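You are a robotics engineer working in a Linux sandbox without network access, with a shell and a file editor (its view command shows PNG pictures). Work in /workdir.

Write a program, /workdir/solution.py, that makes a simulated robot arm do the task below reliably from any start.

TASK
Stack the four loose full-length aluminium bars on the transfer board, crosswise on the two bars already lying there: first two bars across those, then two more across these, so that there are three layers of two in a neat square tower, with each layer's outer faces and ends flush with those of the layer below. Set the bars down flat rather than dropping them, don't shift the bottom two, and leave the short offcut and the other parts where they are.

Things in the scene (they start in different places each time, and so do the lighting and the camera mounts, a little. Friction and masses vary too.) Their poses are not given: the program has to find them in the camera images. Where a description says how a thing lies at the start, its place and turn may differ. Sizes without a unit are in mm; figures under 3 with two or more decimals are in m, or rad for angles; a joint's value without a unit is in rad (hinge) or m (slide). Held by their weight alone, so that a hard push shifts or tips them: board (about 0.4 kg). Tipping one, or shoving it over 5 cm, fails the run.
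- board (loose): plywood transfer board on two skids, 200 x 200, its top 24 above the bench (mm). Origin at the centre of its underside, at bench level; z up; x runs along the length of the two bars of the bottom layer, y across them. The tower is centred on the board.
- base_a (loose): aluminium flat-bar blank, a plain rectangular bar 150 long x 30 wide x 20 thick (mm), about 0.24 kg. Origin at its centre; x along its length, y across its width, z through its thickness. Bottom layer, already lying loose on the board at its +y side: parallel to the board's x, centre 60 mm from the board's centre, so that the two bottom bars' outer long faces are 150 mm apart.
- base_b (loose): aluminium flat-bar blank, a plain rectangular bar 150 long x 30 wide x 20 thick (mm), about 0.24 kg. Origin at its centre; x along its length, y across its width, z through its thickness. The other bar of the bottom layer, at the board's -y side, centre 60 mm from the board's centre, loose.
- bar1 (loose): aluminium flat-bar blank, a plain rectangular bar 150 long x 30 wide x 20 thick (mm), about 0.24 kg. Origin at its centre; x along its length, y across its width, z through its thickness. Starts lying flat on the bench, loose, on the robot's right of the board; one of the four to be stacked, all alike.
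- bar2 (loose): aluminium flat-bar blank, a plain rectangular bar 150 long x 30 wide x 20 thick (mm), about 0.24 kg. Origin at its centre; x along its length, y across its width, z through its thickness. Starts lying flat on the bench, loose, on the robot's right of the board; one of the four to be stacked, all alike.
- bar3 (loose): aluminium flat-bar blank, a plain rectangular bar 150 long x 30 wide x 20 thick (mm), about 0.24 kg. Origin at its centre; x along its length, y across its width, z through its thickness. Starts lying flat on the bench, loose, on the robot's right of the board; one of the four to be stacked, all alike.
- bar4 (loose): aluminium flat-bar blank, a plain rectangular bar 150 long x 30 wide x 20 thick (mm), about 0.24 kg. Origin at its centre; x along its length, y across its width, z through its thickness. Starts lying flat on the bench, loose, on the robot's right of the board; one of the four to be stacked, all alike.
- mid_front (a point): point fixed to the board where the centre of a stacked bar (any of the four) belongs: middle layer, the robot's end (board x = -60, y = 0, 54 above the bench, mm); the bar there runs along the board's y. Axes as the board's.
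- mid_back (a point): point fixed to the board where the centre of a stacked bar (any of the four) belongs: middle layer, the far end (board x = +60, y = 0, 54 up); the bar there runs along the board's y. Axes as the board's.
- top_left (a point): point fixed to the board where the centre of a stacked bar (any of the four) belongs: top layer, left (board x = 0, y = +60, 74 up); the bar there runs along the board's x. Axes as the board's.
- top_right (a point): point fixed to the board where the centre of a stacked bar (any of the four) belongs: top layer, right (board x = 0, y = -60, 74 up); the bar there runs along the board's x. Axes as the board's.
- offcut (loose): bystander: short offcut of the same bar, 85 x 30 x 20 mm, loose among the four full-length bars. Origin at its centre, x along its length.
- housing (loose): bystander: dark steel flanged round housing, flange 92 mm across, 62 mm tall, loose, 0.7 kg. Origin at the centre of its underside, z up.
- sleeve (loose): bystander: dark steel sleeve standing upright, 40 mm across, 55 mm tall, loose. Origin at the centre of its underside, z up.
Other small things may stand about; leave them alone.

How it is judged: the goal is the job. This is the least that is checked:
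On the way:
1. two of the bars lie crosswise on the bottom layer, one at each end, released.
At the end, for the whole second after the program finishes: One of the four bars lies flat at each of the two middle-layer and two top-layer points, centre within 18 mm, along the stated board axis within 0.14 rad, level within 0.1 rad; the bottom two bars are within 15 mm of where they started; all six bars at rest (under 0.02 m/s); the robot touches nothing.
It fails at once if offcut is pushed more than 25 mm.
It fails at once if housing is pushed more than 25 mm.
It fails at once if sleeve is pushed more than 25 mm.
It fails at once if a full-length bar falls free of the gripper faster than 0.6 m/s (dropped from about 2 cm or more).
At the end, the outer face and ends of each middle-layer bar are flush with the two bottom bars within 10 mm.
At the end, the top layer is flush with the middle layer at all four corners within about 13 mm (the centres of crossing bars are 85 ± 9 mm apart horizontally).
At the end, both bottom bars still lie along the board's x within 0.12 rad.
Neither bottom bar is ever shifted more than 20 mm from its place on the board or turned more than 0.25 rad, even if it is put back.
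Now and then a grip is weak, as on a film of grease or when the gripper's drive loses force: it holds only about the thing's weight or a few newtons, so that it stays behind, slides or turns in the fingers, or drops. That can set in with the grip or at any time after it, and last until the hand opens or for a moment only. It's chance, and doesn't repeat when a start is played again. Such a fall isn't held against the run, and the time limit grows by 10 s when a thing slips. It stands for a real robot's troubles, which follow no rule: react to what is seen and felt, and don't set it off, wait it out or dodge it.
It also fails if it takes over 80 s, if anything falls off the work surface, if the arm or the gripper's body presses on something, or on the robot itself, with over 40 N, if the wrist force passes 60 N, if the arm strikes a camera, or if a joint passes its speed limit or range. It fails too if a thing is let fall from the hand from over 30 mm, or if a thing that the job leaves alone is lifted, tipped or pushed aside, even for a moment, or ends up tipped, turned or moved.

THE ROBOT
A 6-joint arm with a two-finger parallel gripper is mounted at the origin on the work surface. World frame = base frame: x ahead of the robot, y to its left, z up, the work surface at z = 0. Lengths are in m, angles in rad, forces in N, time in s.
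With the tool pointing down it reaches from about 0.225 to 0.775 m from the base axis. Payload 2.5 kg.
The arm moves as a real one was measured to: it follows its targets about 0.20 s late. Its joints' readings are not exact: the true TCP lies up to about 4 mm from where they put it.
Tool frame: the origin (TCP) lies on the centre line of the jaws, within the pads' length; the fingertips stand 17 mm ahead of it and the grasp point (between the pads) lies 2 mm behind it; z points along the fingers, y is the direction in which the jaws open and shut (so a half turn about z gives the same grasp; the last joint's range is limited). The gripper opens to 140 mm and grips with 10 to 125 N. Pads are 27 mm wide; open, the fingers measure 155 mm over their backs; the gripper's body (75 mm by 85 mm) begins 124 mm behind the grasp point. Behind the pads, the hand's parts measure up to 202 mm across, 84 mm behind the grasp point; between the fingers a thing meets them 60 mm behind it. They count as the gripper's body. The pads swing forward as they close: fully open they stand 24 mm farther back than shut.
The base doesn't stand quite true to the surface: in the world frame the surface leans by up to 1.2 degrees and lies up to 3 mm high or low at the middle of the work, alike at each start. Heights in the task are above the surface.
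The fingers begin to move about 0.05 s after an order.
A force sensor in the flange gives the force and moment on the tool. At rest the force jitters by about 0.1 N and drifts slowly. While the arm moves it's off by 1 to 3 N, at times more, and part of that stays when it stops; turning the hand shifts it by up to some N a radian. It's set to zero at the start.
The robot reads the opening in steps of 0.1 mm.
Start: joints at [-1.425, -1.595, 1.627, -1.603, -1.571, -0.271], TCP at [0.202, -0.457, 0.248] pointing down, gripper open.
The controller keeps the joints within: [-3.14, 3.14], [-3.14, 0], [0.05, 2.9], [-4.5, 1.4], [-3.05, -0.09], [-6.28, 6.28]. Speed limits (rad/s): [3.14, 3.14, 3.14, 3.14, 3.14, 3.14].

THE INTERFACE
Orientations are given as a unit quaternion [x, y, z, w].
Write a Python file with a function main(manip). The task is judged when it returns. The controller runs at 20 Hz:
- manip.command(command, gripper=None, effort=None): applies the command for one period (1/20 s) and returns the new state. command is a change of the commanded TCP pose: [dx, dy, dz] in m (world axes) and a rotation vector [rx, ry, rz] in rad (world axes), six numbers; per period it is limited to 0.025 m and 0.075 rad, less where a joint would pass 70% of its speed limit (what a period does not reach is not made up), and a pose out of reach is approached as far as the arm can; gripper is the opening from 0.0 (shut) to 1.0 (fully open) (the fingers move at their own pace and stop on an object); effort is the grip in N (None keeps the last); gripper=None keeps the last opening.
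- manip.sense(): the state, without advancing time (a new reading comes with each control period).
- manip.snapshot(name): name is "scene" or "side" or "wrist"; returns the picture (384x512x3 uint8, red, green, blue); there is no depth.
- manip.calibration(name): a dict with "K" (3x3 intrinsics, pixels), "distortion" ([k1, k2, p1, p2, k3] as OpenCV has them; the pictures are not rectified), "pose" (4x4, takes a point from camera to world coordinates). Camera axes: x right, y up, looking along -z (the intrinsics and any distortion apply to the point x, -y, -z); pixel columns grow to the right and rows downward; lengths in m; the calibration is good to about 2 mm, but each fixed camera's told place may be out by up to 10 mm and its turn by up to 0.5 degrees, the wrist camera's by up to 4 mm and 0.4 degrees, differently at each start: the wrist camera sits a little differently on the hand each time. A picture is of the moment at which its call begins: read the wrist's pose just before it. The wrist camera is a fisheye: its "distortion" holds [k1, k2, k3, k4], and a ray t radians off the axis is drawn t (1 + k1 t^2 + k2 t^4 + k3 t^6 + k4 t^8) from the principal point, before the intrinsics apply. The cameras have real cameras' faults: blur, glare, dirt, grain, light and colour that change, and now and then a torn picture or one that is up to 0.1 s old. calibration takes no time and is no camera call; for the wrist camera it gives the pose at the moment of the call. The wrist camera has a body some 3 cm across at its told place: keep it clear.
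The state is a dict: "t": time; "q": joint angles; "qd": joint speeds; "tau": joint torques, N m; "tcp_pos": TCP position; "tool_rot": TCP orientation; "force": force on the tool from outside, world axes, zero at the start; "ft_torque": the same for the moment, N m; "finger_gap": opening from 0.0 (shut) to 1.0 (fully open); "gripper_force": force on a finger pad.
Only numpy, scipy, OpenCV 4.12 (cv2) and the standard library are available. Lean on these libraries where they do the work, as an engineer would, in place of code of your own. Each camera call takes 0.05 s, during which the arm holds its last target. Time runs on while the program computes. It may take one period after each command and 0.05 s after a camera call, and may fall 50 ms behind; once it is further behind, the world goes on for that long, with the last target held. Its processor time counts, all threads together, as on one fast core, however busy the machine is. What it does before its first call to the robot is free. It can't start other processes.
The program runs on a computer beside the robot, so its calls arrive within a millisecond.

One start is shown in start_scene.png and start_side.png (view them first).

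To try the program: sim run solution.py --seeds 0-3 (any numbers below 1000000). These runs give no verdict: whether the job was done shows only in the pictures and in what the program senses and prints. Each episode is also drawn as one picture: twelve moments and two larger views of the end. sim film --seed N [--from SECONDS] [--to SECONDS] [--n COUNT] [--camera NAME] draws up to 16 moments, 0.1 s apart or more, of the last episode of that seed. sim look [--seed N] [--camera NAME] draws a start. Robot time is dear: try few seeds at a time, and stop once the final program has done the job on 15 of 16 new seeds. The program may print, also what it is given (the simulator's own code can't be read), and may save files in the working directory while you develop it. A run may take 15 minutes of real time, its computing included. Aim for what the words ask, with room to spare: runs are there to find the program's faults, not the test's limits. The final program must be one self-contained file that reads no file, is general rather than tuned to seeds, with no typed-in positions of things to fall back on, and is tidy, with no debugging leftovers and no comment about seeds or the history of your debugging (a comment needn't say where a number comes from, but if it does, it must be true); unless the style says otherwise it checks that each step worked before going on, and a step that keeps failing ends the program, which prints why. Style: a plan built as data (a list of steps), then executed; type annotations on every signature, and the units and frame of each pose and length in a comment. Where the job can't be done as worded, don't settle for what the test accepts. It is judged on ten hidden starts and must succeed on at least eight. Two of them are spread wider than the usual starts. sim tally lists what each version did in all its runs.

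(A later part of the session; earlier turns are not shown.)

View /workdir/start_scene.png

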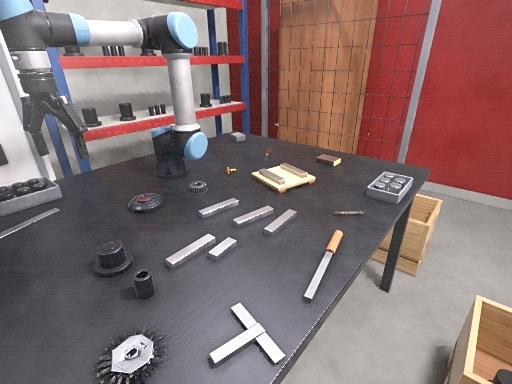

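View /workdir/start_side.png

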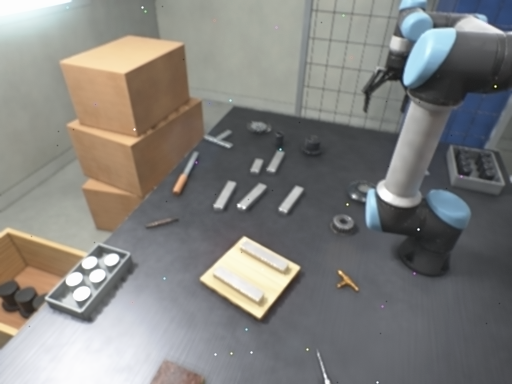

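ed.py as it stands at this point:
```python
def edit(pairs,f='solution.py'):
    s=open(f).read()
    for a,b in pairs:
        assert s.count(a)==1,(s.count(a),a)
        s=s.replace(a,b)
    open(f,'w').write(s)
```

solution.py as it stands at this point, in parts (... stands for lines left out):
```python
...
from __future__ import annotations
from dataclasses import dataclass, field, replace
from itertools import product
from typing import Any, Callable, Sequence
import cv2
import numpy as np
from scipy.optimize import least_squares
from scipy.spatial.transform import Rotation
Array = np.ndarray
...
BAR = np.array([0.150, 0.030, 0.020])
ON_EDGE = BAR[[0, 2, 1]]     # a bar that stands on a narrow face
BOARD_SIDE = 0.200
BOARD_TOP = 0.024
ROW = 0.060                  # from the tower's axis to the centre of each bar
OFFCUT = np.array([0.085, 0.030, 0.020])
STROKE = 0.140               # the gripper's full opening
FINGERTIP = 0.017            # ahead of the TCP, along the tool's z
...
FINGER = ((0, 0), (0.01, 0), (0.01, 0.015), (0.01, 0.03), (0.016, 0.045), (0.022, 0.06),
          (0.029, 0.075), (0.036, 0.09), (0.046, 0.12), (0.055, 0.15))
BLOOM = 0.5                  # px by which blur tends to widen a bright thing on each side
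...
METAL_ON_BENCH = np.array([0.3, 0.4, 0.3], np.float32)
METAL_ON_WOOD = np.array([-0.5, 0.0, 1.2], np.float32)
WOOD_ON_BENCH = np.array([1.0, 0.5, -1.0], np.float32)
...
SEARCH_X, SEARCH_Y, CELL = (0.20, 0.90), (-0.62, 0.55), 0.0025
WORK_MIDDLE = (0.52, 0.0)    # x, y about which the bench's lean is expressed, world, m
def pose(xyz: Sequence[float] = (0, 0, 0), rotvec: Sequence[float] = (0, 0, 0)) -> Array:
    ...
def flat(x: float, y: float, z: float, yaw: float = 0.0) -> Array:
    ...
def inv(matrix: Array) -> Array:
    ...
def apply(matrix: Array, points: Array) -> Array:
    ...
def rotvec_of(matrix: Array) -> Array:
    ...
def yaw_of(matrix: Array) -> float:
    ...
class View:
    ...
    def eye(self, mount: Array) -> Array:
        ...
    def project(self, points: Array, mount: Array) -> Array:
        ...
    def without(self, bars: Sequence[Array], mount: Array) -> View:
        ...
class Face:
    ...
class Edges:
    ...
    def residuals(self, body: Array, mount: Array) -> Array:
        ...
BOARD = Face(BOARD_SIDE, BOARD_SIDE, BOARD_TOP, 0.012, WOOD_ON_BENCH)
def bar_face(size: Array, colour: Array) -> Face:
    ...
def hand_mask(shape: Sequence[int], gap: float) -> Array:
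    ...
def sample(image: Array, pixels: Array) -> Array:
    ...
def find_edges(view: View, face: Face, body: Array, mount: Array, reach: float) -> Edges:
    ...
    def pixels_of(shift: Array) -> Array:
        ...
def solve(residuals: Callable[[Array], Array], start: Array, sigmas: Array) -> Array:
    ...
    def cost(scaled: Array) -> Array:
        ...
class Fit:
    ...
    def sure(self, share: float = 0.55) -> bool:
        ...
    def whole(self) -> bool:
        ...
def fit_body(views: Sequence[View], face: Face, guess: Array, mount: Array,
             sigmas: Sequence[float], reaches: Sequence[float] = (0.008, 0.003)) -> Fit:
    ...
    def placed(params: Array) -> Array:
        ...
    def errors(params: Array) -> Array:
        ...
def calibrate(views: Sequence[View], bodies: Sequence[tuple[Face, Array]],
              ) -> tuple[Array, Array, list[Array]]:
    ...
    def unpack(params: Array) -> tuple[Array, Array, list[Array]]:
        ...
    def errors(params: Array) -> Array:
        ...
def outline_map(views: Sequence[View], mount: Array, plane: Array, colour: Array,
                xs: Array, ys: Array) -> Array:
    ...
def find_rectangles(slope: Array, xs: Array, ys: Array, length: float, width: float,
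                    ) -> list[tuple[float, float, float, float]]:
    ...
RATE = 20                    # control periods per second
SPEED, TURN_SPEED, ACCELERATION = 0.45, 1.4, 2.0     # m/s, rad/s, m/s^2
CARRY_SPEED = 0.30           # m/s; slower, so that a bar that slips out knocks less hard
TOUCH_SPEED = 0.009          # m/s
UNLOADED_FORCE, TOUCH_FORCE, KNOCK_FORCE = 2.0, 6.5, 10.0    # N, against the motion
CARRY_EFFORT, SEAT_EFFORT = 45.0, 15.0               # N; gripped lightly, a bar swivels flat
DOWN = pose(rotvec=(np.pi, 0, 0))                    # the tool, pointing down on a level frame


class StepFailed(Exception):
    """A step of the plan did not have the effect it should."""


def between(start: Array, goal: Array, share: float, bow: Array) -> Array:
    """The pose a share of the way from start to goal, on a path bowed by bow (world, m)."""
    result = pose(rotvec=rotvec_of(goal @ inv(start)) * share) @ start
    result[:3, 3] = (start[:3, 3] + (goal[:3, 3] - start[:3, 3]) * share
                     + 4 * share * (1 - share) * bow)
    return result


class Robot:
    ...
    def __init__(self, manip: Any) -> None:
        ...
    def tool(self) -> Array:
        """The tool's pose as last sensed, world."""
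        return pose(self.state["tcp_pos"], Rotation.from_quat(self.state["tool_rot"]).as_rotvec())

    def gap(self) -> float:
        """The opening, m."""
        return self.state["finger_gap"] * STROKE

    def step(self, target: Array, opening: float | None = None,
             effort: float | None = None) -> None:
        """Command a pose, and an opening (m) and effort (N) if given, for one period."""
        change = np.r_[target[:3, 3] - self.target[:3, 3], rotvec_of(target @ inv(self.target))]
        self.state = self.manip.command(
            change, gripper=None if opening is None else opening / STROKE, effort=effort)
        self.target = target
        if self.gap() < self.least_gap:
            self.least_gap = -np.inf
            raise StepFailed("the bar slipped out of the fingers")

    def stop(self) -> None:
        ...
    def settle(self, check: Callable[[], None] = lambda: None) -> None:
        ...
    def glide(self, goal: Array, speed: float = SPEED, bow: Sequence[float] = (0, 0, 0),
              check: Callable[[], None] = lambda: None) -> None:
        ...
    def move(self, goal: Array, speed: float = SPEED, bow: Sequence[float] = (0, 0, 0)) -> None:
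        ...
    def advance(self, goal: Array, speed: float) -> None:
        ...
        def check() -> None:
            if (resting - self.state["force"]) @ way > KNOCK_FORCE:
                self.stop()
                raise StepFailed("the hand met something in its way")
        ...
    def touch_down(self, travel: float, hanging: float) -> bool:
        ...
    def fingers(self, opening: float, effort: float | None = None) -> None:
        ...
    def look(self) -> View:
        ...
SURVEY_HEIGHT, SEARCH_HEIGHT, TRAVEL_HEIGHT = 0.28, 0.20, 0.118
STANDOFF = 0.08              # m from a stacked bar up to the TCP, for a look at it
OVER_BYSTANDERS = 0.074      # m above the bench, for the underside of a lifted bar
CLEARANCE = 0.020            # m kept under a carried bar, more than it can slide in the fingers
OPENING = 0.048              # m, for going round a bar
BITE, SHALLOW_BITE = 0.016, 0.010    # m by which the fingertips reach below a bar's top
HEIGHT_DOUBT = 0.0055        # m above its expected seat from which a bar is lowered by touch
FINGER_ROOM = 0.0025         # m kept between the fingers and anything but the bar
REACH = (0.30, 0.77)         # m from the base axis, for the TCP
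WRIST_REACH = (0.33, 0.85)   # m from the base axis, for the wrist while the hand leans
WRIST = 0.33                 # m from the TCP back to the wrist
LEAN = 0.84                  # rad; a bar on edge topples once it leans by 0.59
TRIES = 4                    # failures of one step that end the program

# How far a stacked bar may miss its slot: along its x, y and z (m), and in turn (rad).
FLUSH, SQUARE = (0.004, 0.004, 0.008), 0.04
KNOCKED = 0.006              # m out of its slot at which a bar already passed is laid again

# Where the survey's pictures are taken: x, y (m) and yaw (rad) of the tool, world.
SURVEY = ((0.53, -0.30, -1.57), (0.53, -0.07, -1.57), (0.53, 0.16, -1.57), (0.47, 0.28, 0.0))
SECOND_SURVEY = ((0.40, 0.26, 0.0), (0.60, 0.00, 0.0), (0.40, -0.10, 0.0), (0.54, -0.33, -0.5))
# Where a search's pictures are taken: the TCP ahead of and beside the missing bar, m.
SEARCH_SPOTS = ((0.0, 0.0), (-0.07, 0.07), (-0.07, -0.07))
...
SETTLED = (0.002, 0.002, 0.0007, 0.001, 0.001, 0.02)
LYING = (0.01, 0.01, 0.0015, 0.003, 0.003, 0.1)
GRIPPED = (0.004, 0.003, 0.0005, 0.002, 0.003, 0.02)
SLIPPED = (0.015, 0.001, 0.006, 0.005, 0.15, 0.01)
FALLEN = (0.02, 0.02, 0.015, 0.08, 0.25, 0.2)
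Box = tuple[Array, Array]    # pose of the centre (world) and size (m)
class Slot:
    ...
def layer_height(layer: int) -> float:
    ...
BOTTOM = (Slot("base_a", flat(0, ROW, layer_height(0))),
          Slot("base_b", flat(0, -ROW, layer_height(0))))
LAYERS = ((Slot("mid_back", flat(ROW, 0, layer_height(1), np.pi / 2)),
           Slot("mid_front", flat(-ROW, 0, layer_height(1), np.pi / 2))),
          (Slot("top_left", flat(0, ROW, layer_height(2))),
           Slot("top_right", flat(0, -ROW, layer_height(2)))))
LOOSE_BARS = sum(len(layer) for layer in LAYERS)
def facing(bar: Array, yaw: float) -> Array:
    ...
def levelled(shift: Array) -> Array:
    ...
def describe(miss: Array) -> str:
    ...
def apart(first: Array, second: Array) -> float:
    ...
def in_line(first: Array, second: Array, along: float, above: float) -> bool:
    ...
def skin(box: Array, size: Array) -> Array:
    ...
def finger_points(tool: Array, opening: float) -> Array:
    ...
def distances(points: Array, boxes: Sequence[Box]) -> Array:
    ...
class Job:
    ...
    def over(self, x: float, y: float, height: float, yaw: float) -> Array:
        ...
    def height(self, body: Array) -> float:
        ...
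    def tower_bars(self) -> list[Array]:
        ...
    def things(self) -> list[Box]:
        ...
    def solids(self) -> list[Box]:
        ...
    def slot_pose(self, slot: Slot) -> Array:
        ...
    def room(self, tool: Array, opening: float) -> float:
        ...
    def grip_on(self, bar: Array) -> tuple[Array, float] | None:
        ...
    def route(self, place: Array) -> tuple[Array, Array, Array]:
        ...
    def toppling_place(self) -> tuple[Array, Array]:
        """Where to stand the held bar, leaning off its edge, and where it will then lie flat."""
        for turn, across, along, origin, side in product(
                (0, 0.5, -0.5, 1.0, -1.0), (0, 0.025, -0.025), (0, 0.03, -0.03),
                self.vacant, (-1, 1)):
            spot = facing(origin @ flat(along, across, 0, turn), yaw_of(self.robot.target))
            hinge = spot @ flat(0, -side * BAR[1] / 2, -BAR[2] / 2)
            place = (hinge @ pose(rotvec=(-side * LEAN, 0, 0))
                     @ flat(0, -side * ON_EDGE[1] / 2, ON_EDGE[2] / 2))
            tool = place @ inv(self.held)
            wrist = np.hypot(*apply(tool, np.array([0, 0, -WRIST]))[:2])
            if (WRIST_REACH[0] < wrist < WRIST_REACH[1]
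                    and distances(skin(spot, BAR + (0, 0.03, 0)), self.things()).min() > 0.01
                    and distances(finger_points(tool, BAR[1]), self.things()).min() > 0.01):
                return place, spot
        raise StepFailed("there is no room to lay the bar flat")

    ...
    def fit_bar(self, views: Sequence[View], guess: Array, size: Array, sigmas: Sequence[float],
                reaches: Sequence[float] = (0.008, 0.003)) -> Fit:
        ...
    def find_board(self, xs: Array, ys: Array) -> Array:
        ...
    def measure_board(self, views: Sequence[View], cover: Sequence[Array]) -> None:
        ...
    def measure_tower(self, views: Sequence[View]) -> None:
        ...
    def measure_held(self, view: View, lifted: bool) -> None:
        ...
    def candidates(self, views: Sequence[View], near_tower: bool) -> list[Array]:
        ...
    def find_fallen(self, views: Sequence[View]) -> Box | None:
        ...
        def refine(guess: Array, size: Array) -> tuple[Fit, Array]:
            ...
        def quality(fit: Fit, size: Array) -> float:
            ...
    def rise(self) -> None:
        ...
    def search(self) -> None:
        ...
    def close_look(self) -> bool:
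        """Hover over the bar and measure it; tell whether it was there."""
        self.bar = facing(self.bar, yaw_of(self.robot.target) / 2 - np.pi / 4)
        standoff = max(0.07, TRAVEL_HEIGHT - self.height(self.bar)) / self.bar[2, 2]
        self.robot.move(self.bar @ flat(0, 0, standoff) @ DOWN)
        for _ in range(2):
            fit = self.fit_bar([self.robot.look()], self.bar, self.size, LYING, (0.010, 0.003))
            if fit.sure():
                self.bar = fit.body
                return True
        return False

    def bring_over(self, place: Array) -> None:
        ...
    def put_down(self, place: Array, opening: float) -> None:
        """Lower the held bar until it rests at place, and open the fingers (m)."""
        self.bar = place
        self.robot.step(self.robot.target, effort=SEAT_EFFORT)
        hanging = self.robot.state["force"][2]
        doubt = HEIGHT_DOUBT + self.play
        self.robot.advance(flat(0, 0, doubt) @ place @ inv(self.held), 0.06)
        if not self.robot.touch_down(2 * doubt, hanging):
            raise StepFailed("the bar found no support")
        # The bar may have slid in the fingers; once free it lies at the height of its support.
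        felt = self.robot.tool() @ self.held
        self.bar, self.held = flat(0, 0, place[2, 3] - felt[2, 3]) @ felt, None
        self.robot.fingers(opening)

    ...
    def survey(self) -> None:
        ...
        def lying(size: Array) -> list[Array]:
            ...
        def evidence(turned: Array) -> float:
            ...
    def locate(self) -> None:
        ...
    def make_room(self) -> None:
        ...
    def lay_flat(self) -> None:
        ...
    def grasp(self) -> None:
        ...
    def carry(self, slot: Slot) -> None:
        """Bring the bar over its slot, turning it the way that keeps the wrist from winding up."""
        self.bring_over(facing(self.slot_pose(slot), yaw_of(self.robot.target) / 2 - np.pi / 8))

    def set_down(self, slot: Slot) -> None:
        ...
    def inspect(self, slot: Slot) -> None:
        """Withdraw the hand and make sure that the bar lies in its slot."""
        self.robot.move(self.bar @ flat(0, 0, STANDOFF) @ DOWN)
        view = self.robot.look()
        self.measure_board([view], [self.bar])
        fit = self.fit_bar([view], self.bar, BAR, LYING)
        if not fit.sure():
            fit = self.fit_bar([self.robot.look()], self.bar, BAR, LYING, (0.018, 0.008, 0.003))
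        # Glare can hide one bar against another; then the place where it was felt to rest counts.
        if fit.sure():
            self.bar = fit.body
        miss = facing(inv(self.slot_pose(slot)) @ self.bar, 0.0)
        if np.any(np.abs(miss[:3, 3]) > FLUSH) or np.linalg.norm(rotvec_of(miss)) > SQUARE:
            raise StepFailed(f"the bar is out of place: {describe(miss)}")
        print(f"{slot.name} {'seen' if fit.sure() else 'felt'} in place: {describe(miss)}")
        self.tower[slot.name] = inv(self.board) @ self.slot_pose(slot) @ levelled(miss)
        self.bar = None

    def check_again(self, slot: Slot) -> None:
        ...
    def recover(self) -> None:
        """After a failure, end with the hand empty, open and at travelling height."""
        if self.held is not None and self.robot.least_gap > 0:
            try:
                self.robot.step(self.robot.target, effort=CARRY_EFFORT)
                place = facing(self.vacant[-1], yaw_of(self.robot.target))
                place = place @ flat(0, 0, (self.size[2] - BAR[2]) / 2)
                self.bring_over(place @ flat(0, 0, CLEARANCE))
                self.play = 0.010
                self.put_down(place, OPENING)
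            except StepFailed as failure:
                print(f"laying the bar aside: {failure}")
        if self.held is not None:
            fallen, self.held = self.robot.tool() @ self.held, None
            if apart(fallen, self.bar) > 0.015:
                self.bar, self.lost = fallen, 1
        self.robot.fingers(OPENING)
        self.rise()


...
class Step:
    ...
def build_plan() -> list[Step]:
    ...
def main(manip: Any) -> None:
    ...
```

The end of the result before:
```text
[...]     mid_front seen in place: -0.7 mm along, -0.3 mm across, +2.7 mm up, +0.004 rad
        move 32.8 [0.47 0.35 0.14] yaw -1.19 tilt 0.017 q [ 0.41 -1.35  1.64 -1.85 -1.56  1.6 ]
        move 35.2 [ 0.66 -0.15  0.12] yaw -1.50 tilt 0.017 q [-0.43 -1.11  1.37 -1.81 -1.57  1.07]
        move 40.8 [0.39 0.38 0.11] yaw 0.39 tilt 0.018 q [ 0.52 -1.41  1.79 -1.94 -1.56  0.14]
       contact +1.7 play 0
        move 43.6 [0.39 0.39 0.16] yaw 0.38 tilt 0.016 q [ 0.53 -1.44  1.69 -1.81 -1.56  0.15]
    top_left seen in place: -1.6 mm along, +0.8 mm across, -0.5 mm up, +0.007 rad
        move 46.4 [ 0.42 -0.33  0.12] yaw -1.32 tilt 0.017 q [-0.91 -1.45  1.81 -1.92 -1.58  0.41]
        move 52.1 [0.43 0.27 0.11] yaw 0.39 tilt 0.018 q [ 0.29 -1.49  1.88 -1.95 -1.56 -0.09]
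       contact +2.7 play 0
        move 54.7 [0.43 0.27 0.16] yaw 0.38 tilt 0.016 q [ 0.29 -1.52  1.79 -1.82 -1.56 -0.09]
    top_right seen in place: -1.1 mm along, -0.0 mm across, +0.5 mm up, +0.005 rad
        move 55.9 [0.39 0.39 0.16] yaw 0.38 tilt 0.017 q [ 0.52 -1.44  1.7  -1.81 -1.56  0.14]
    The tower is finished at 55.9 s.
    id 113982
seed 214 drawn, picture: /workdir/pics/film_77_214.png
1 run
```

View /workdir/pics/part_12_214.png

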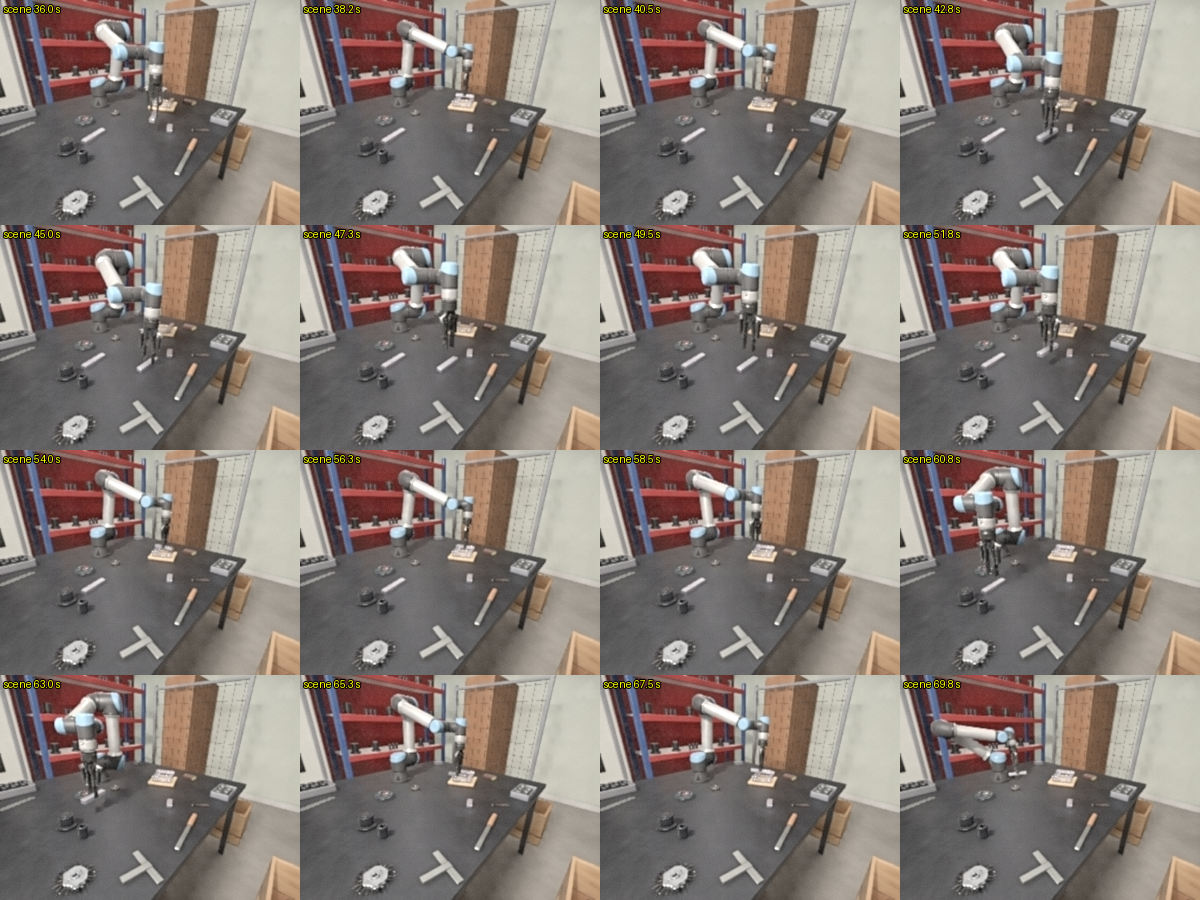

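```bash
cd /workdir; cp solution.py v20.py; python3 - <<'E'
from ed import edit
edit([
('''def between(''','''class Blocked(StepFailed):
    """Something stood firmly in the hand's way."""


def between('''),
('raise StepFailed("the hand met something in its way")','raise Blocked("the hand met something in its way")'),
('''    def step(self, target''','''    def end_on(self, bar: Array, usual: float = -np.pi / 2) -> Array:
        """Of a bar's two like poses (world), the one for the hand to turn to.

        The choice draws the hand back towards a usual yaw (rad). The present yaw is taken
        from the joints, whole turns included, so that the wrist cannot wind up.
        """
        present = self.state["q"][0] - self.state["q"][5]
        return facing(bar, (present + usual) / 2)

    def step(self, target'''),
("facing(self.bar, yaw_of(self.robot.target) / 2 - np.pi / 4)","self.robot.end_on(self.bar)"),
('''        """Bring the bar over its slot, turning it the way that keeps the wrist from winding up."""
        self.bring_over(facing(self.slot_pose(slot), yaw_of(self.robot.target) / 2 - np.pi / 8))''','''        """Bring the bar over its slot."""
        self.bring_over(self.robot.end_on(self.slot_pose(slot), -np.pi / 4))'''),
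("facing(origin @ flat(along, across, 0, turn), yaw_of(self.robot.target))","self.robot.end_on(origin @ flat(along, across, 0, turn))"),
('''                place = facing(self.vacant[-1], yaw_of(self.robot.target))
                place = place @ flat(0, 0, (self.size[2] - BAR[2]) / 2)
''','''                place = self.robot.end_on(self.vacant[-1] @ flat(0, 0, (self.size[2] - BAR[2]) / 2))
'''),
('''        self.robot.advance(flat(0, 0, doubt) @ place @ inv(self.held), 0.06)
''','''        seat = place @ inv(self.held)
        try:
            self.robot.advance(flat(0, 0, doubt) @ seat, 0.06)
        except Blocked:
            # Just above the seat, this is the support itself, met a little early.
            if self.robot.tool()[2, 3] - seat[2, 3] > doubt + HEIGHT_DOUBT:
                raise
'''),
])
E
awk 'length>100{print FNR": "$0}' solution.py
cat solution.py devhook.py > dev2.py; cat >> dev2.py <<'E'
_mv=Robot.move
def mv(self,goal,*a,**k):
    _mv(self,goal,*a,**k);print('    move %.1f yaw %.2f q6 %.2f'%(self.state['t'],yaw_of(goal),self.state['q'][5]))
Robot.move=mv
_sd=Job.set_down;ONCE={'top_left'};_ca=Job.carry
def ca(self,slot):
    if slot.name in ONCE: self.bring_over(facing(self.slot_pose(slot),-2.7))
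    else: _ca(self,slot)
def sd(self,slot):
    if slot.name in ONCE: ONCE.clear();raise StepFailed('forced')
    if slot.name=='mid_front':
        o=self.slot_pose;self.slot_pose=lambda s:flat(0,0,-.007)@o(s)
        try: return _sd(self,slot)
        finally: del self.slot_pose
    _sd(self,slot)
Job.set_down=sd;Job.carry=ca
E
sim run dev2.py --seeds 214 | cut -c1-160
```

```text
seed 214: ran (86.57 s, 1.52 s of it while the program computed)
  peaks (forces smoothed over 0.04 s; joint_speed as a share of its limit): {'wrist_N': 27.1, 'joint_speed': 0.41}
  printed:
        move 1.8 yaw -1.57 q6 0.83
        move 3.1 yaw -1.57 q6 1.18
        move 4.5 yaw -1.57 q6 1.62
        move 6.7 yaw 0.00 q6 0.29
        move 8.0 yaw 0.42 q6 -0.00
        move 11.4 yaw -1.10 q6 0.95
        move 15.7 yaw -1.19 q6 1.59
       contact +1.5 play 0
        move 18.4 yaw -1.19 q6 1.60
    mid_back seen in place: +2.0 mm along, -0.3 mm across, +0.1 mm up, +0.005 rad
        move 20.6 yaw -1.68 q6 1.17
        move 25.7 yaw -1.19 q6 1.60
       contact +7.7 play 0
        move 27.9 yaw -1.19 q6 1.60
    27.9 s, mid_front: inspect it: the bar is out of place: +4.1 mm along, -1.1 mm across, -6.8 mm up, +0.005 rad
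        move 28.6 yaw -1.19 q6 1.61
        move 31.1 yaw -1.18 q6 1.60
       contact +0.6 play 0
        move 34.1 yaw -1.19 q6 1.60
    34.1 s, mid_front: inspect it: the bar is out of place: +4.0 mm along, +0.2 mm across, -6.7 mm up, +0.012 rad
        move 34.9 yaw -1.18 q6 1.60
        move 37.4 yaw -1.19 q6 1.61
       contact +0.7 play 0
        move 40.4 yaw -1.19 q6 1.60
    40.4 s, mid_front: inspect it: the bar is out of place: +4.0 mm along, -0.0 mm across, -6.8 mm up, -0.001 rad
        move 41.1 yaw -1.19 q6 1.61
        move 43.6 yaw -1.19 q6 1.61
       contact -6.7 play 0
        move 47.3 yaw -1.19 q6 1.60
    mid_front seen in place: +3.7 mm along, -0.1 mm across, -6.8 mm up, -0.000 rad
        move 48.5 yaw -1.19 q6 1.60
        move 50.8 yaw -1.50 q6 1.07
        move 56.6 yaw -2.76 q6 3.28
    56.6 s, top_left: set it down: forced
        move 60.3 yaw -1.50 q6 1.07
       contact +0.7 play 10
        move 64.6 yaw -1.50 q6 1.07
        move 70.2 yaw 0.39 q6 0.14
       contact +1.5 play 0
        move 73.1 yaw 0.38 q6 0.15
    top_left seen in place: -1.3 mm along, +0.2 mm across, -0.3 mm up, +0.008 rad
        move 75.9 yaw -1.32 q6 0.41
        move 81.6 yaw 0.39 q6 -0.09
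       contact +3.3 play 0
        move 84.1 yaw 0.38 q6 -0.09
    top_right seen in place: -1.4 mm along, +0.0 mm across, +0.5 mm up, +0.003 rad
        move 85.2 yaw 0.38 q6 0.14
    The tower is finished at 85.2 s.
    id 113982
seed 214 drawn, picture: /workdir/pics/film_78_214.png
1 run
```

```bash
cd /workdir; python3 - <<'E'
from ed import edit
edit([
('''        # The bar may have slid in the fingers; once free it lies at the height of its support.
        felt = self.robot.tool() @ self.held
        self.bar, self.held = flat(0, 0, place[2, 3] - felt[2, 3]) @ felt, None
''','''        # A small surprise in height is the support's; any more, the bar slid in the fingers.
        felt = self.robot.tool() @ self.held
        surprise = felt[2, 3] - place[2, 3]
        self.bar, self.held = flat(0, 0, np.clip(surprise, -0.001, 0.003) - surprise) @ felt, None
'''),
('''        if np.any(np.abs(miss[:3, 3]) > FLUSH) or np.linalg.norm(rotvec_of(miss)) > SQUARE:
''','''        # With one end unseen, an error in height shows as one in length.
        allowed = FLUSH if fit.whole() else (KNOCKED, *FLUSH[1:])
        if np.any(np.abs(miss[:3, 3]) > allowed) or np.linalg.norm(rotvec_of(miss)) > SQUARE:
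'''),
("KNOCKED = 0.006              # m out of its slot at which a bar already passed is laid again","KNOCKED = 0.006              # m out of its slot beyond which a bar is always laid again"),
])
edit([("beyond which a bar is always laid again","that a less certain look must show")])
E
grep -n "KNOCKED =" solution.py; awk 'length>100{print FNR": "$0}' solution.py; sim run solution.py --seeds 300-315 > final.txt; grep -v "drawn" final.txt | cut -c1-150 | sed 's/peaks (forces.*limit)//'; sim tally | tail -1; python3 - <<'E'
import cv2,glob,numpy as np
T=[]
for s in range(300,316):
    im=cv2.imread(glob.glob(f'pics/film_*_{s}.png')[0]);w=im[675+115:675+325,160:440];d=im[675+190:675+400,740:1020]
    t=np.hstack([w,d[:210]]);cv2.putText(t,str(s),(3,16),0,.6,(0,255,255),2);T.append(t)
for k in (0,1): cv2.imwrite(f'm{k}.png',cv2.resize(np.vstack([np.hstack(T[i:i+2]) for i in range(8*k,8*k+8,2)]),None,fx=1.7,fy=1.7,interpolation=cv2.INTER_CUBIC))
E
```

View /workdir/m0.png

View /workdir/m1.png

```text
534:KNOCKED = 0.006              # m out of its slot that a less certain look must show
seed 300: ran (57.37 s, 1.87 s of it while the program computed)
  : {'wrist_N': 13.95, 'joint_speed': 0.41}
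  printed:
    13.9 s, mid_back: carry it: the bar slipped out of the fingers
    mid_back seen in place: +0.2 mm along, -0.3 mm across, -0.4 mm up, -0.002 rad
    mid_front seen in place: +0.4 mm along, -0.4 mm across, +2.9 mm up, -0.000 rad
    top_left seen in place: +0.4 mm along, -0.2 mm across, +1.3 mm up, -0.007 rad
    top_right seen in place: +0.3 mm along, -0.4 mm across, +1.4 mm up, +0.010 rad
    The tower is finished at 56.0 s.
seed 301: ran (50.88 s, 1.93 s of it while the program computed)
  : {'wrist_N': 12.45, 'joint_speed': 0.41}
  printed:
    mid_back seen in place: -0.9 mm along, -0.6 mm across, +2.7 mm up, +0.008 rad
    mid_front seen in place: -0.6 mm along, +0.3 mm across, +5.1 mm up, -0.009 rad
    top_left seen in place: -0.5 mm along, -0.2 mm across, +1.3 mm up, +0.005 rad
    top_right seen in place: -0.4 mm along, -0.4 mm across, +0.9 mm up, +0.005 rad
    The tower is finished at 49.5 s.
seed 302: ran (50.53 s, 1.93 s of it while the program computed)
  : {'wrist_N': 12.99, 'joint_speed': 0.41}
  printed:
    mid_back seen in place: +0.0 mm along, -0.3 mm across, +2.0 mm up, +0.003 rad
    mid_front seen in place: +0.3 mm along, -0.2 mm across, +2.4 mm up, +0.006 rad
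    top_left seen in place: +0.0 mm along, +0.0 mm across, +1.6 mm up, +0.001 rad
    top_right seen in place: -0.3 mm along, -0.3 mm across, +1.6 mm up, -0.002 rad
    The tower is finished at 49.2 s.
seed 303: ran (55.21 s, 1.96 s of it while the program computed)
  : {'wrist_N': 12.13, 'joint_speed': 0.41}
  printed:
    mid_back seen in place: +0.1 mm along, -0.2 mm across, +1.5 mm up, -0.006 rad
    21.9 s, mid_front: carry it: the bar slipped out of the fingers
    mid_front seen in place: +0.6 mm along, -0.5 mm across, -1.7 mm up, -0.005 rad
    top_left seen in place: +0.3 mm along, +0.2 mm across, +0.3 mm up, +0.004 rad
    top_right seen in place: +0.5 mm along, -0.0 mm across, +1.1 mm up, +0.004 rad
    The tower is finished at 53.9 s.
seed 304: ran (55.57 s, 1.97 s of it while the program computed)
  : {'wrist_N': 9.53, 'joint_speed': 0.41}
  printed:
    mid_back seen in place: +0.5 mm along, +0.4 mm across, +3.1 mm up, +0.014 rad
    mid_front seen in place: +0.5 mm along, +0.4 mm across, +4.4 mm up, +0.008 rad
    top_left seen in place: -1.0 mm along, -0.5 mm across, -0.7 mm up, +0.002 rad
    top_right seen in place: -0.3 mm along, -0.5 mm across, +1.7 mm up, +0.011 rad
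    The tower is finished at 54.1 s.
seed 305: ran (51.53 s, 1.73 s of it while the program computed)
  : {'wrist_N': 12.89, 'joint_speed': 0.41}
  printed:
    mid_back seen in place: -0.1 mm along, -0.4 mm across, +2.7 mm up, +0.004 rad
    mid_front seen in place: -0.1 mm along, +0.0 mm across, +3.0 mm up, -0.001 rad
    top_left seen in place: +0.4 mm along, +0.2 mm across, +0.8 mm up, +0.001 rad
    top_right seen in place: +0.0 mm along, -0.2 mm across, +0.1 mm up, +0.005 rad
    The tower is finished at 50.2 s.
seed 306: ran (51.52 s, 1.97 s of it while the program computed)
  : {'wrist_N': 11.78, 'joint_speed': 0.53}
  printed:
    mid_back seen in place: +0.1 mm along, -1.0 mm across, +0.4 mm up, -0.008 rad
    mid_front seen in place: +0.4 mm along, -0.7 mm across, +1.3 mm up, +0.004 rad
    top_left seen in place: +0.4 mm along, -0.1 mm across, -0.5 mm up, +0.001 rad
    top_right seen in place: +0.7 mm along, +0.2 mm across, -0.6 mm up, +0.002 rad
    The tower is finished at 50.2 s.
seed 307: ran (75.1 s, 5.55 s of it while the program computed)
  : {'wrist_N': 13.37, 'joint_speed': 0.43}
  printed:
    8.3 s, survey the bench: only 3 loose bars are to be seen
    18.2 s, survey the bench: only 3 loose bars are to be seen
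    mid_back seen in place: -0.6 mm along, -0.9 mm across, +1.1 mm up, -0.001 rad
    mid_front seen in place: -0.4 mm along, -0.6 mm across, +2.1 mm up, +0.001 rad
    53.4 s, top_left: carry it: the bar slipped out of the fingers
    top_left seen in place: -1.5 mm along, +0.3 mm across, +1.8 mm up, -0.000 rad
    top_right seen in place: +1.5 mm along, -0.7 mm across, -1.7 mm up, +0.000 rad
    The tower is finished at 73.8 s.
seed 308: ran (50.33 s, 1.73 s of it while the program computed)
  : {'wrist_N': 10.96, 'joint_speed': 0.41}
  printed:
    mid_back seen in place: +0.4 mm along, -0.7 mm across, +1.4 mm up, -0.006 rad
    mid_front seen in place: +0.5 mm along, +0.2 mm across, +0.4 mm up, +0.009 rad
    top_left seen in place: +0.1 mm along, -0.2 mm across, +0.6 mm up, +0.009 rad
    top_right seen in place: -0.2 mm along, -0.2 mm across, +0.1 mm up, +0.011 rad
    The tower is finished at 49.0 s.
seed 309: ran (51.88 s, 2.13 s of it while the program computed)
  : {'wrist_N': 11.1, 'joint_speed': 0.41}
  printed:
    mid_back seen in place: -0.1 mm along, +0.0 mm across, +1.9 mm up, +0.007 rad
    mid_front seen in place: +0.5 mm along, +0.2 mm across, +5.2 mm up, +0.005 rad
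    top_left seen in place: +0.1 mm along, -0.3 mm across, +0.8 mm up, +0.010 rad
    top_right seen in place: +0.2 mm along, +0.1 mm across, +1.3 mm up, +0.003 rad
    The tower is finished at 50.5 s.
seed 310: ran (54.06 s, 1.26 s of it while the program computed)
  : {'wrist_N': 13.08, 'joint_speed': 0.41}
  printed:
    mid_back seen in place: +0.3 mm along, -0.5 mm across, -1.4 mm up, +0.007 rad
    mid_front seen in place: -0.3 mm along, -0.2 mm across, -0.6 mm up, +0.009 rad
    top_left seen in place: +0.2 mm along, -0.4 mm across, +1.1 mm up, +0.014 rad
    top_right seen in place: +0.2 mm along, +0.1 mm across, +1.3 mm up, +0.008 rad
    The tower is finished at 52.7 s.
seed 311: ran (49.73 s, 1.83 s of it while the program computed)
  : {'wrist_N': 14.77, 'joint_speed': 0.41}
  printed:
    mid_back seen in place: -0.3 mm along, -0.4 mm across, +1.7 mm up, +0.005 rad
    mid_front seen in place: -0.2 mm along, -0.4 mm across, +5.4 mm up, -0.002 rad
    top_left seen in place: -0.1 mm along, +0.4 mm across, +0.9 mm up, -0.002 rad
    top_right seen in place: -1.4 mm along, +0.1 mm across, +0.9 mm up, +0.002 rad
    The tower is finished at 48.4 s.
seed 312: ran (56.73 s, 1.97 s of it while the program computed)
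  : {'wrist_N': 11.48, 'joint_speed': 0.41}
  printed:
    13.9 s, mid_back: carry it: the bar slipped out of the fingers
    mid_back seen in place: +0.0 mm along, -0.6 mm across, -0.1 mm up, -0.002 rad
    mid_front seen in place: +0.1 mm along, -0.3 mm across, +1.5 mm up, -0.003 rad
    top_left seen in place: +0.6 mm along, +0.2 mm across, +0.3 mm up, +0.002 rad
    top_right seen in place: +0.9 mm along, +0.3 mm across, +0.8 mm up, -0.007 rad
    The tower is finished at 55.4 s.
seed 313: ran (51.73 s, 2.13 s of it while the program computed)
  : {'wrist_N': 15.97, 'joint_speed': 0.41}
  printed:
    mid_back seen in place: -0.5 mm along, -0.4 mm across, +1.4 mm up, +0.005 rad
    mid_front seen in place: -0.5 mm along, -0.6 mm across, +1.0 mm up, -0.002 rad
    top_left seen in place: +0.5 mm along, +0.2 mm across, +0.4 mm up, +0.007 rad
    top_right seen in place: +0.3 mm along, -0.2 mm across, +0.1 mm up, +0.004 rad
    The tower is finished at 50.4 s.
seed 314: ran (56.63 s, 2.23 s of it while the program computed)
  : {'wrist_N': 10.15, 'joint_speed': 0.41}
  printed:
    13.4 s, mid_back: carry it: the bar slipped out of the fingers
    mid_back seen in place: +0.1 mm along, -0.4 mm across, +3.1 mm up, +0.009 rad
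    mid_front seen in place: -3.0 mm along, -0.3 mm across, +2.1 mm up, +0.009 rad
    top_left seen in place: -0.3 mm along, -0.2 mm across, +1.6 mm up, +0.024 rad
    top_right seen in place: -0.4 mm along, +0.4 mm across, +1.8 mm up, +0.013 rad
    The tower is finished at 55.2 s.
seed 315: ran (55.0 s, 2.55 s of it while the program computed)
  : {'wrist_N': 13.07, 'joint_speed': 0.41}
  printed:
    mid_back seen in place: -1.4 mm along, -0.6 mm across, +3.9 mm up, +0.004 rad
    mid_front seen in place: -0.4 mm along, -0.4 mm across, +3.6 mm up, +0.001 rad
    mid_back shows too poorly to confirm that it is still in place.
    top_left seen in place: -0.0 mm along, +0.1 mm across, +1.3 mm up, +0.000 rad
    top_right seen in place: -0.6 mm along, -0.1 mm across, +1.1 mm up, +0.000 rad
    The tower is finished at 53.6 s.
16 run
version 23, solution.py as it stands: 16 runs, on seeds 300-315; peak wrist force 16 N, highest fall 3 mm, largest shift of a thing to be left alone 0 mm
```

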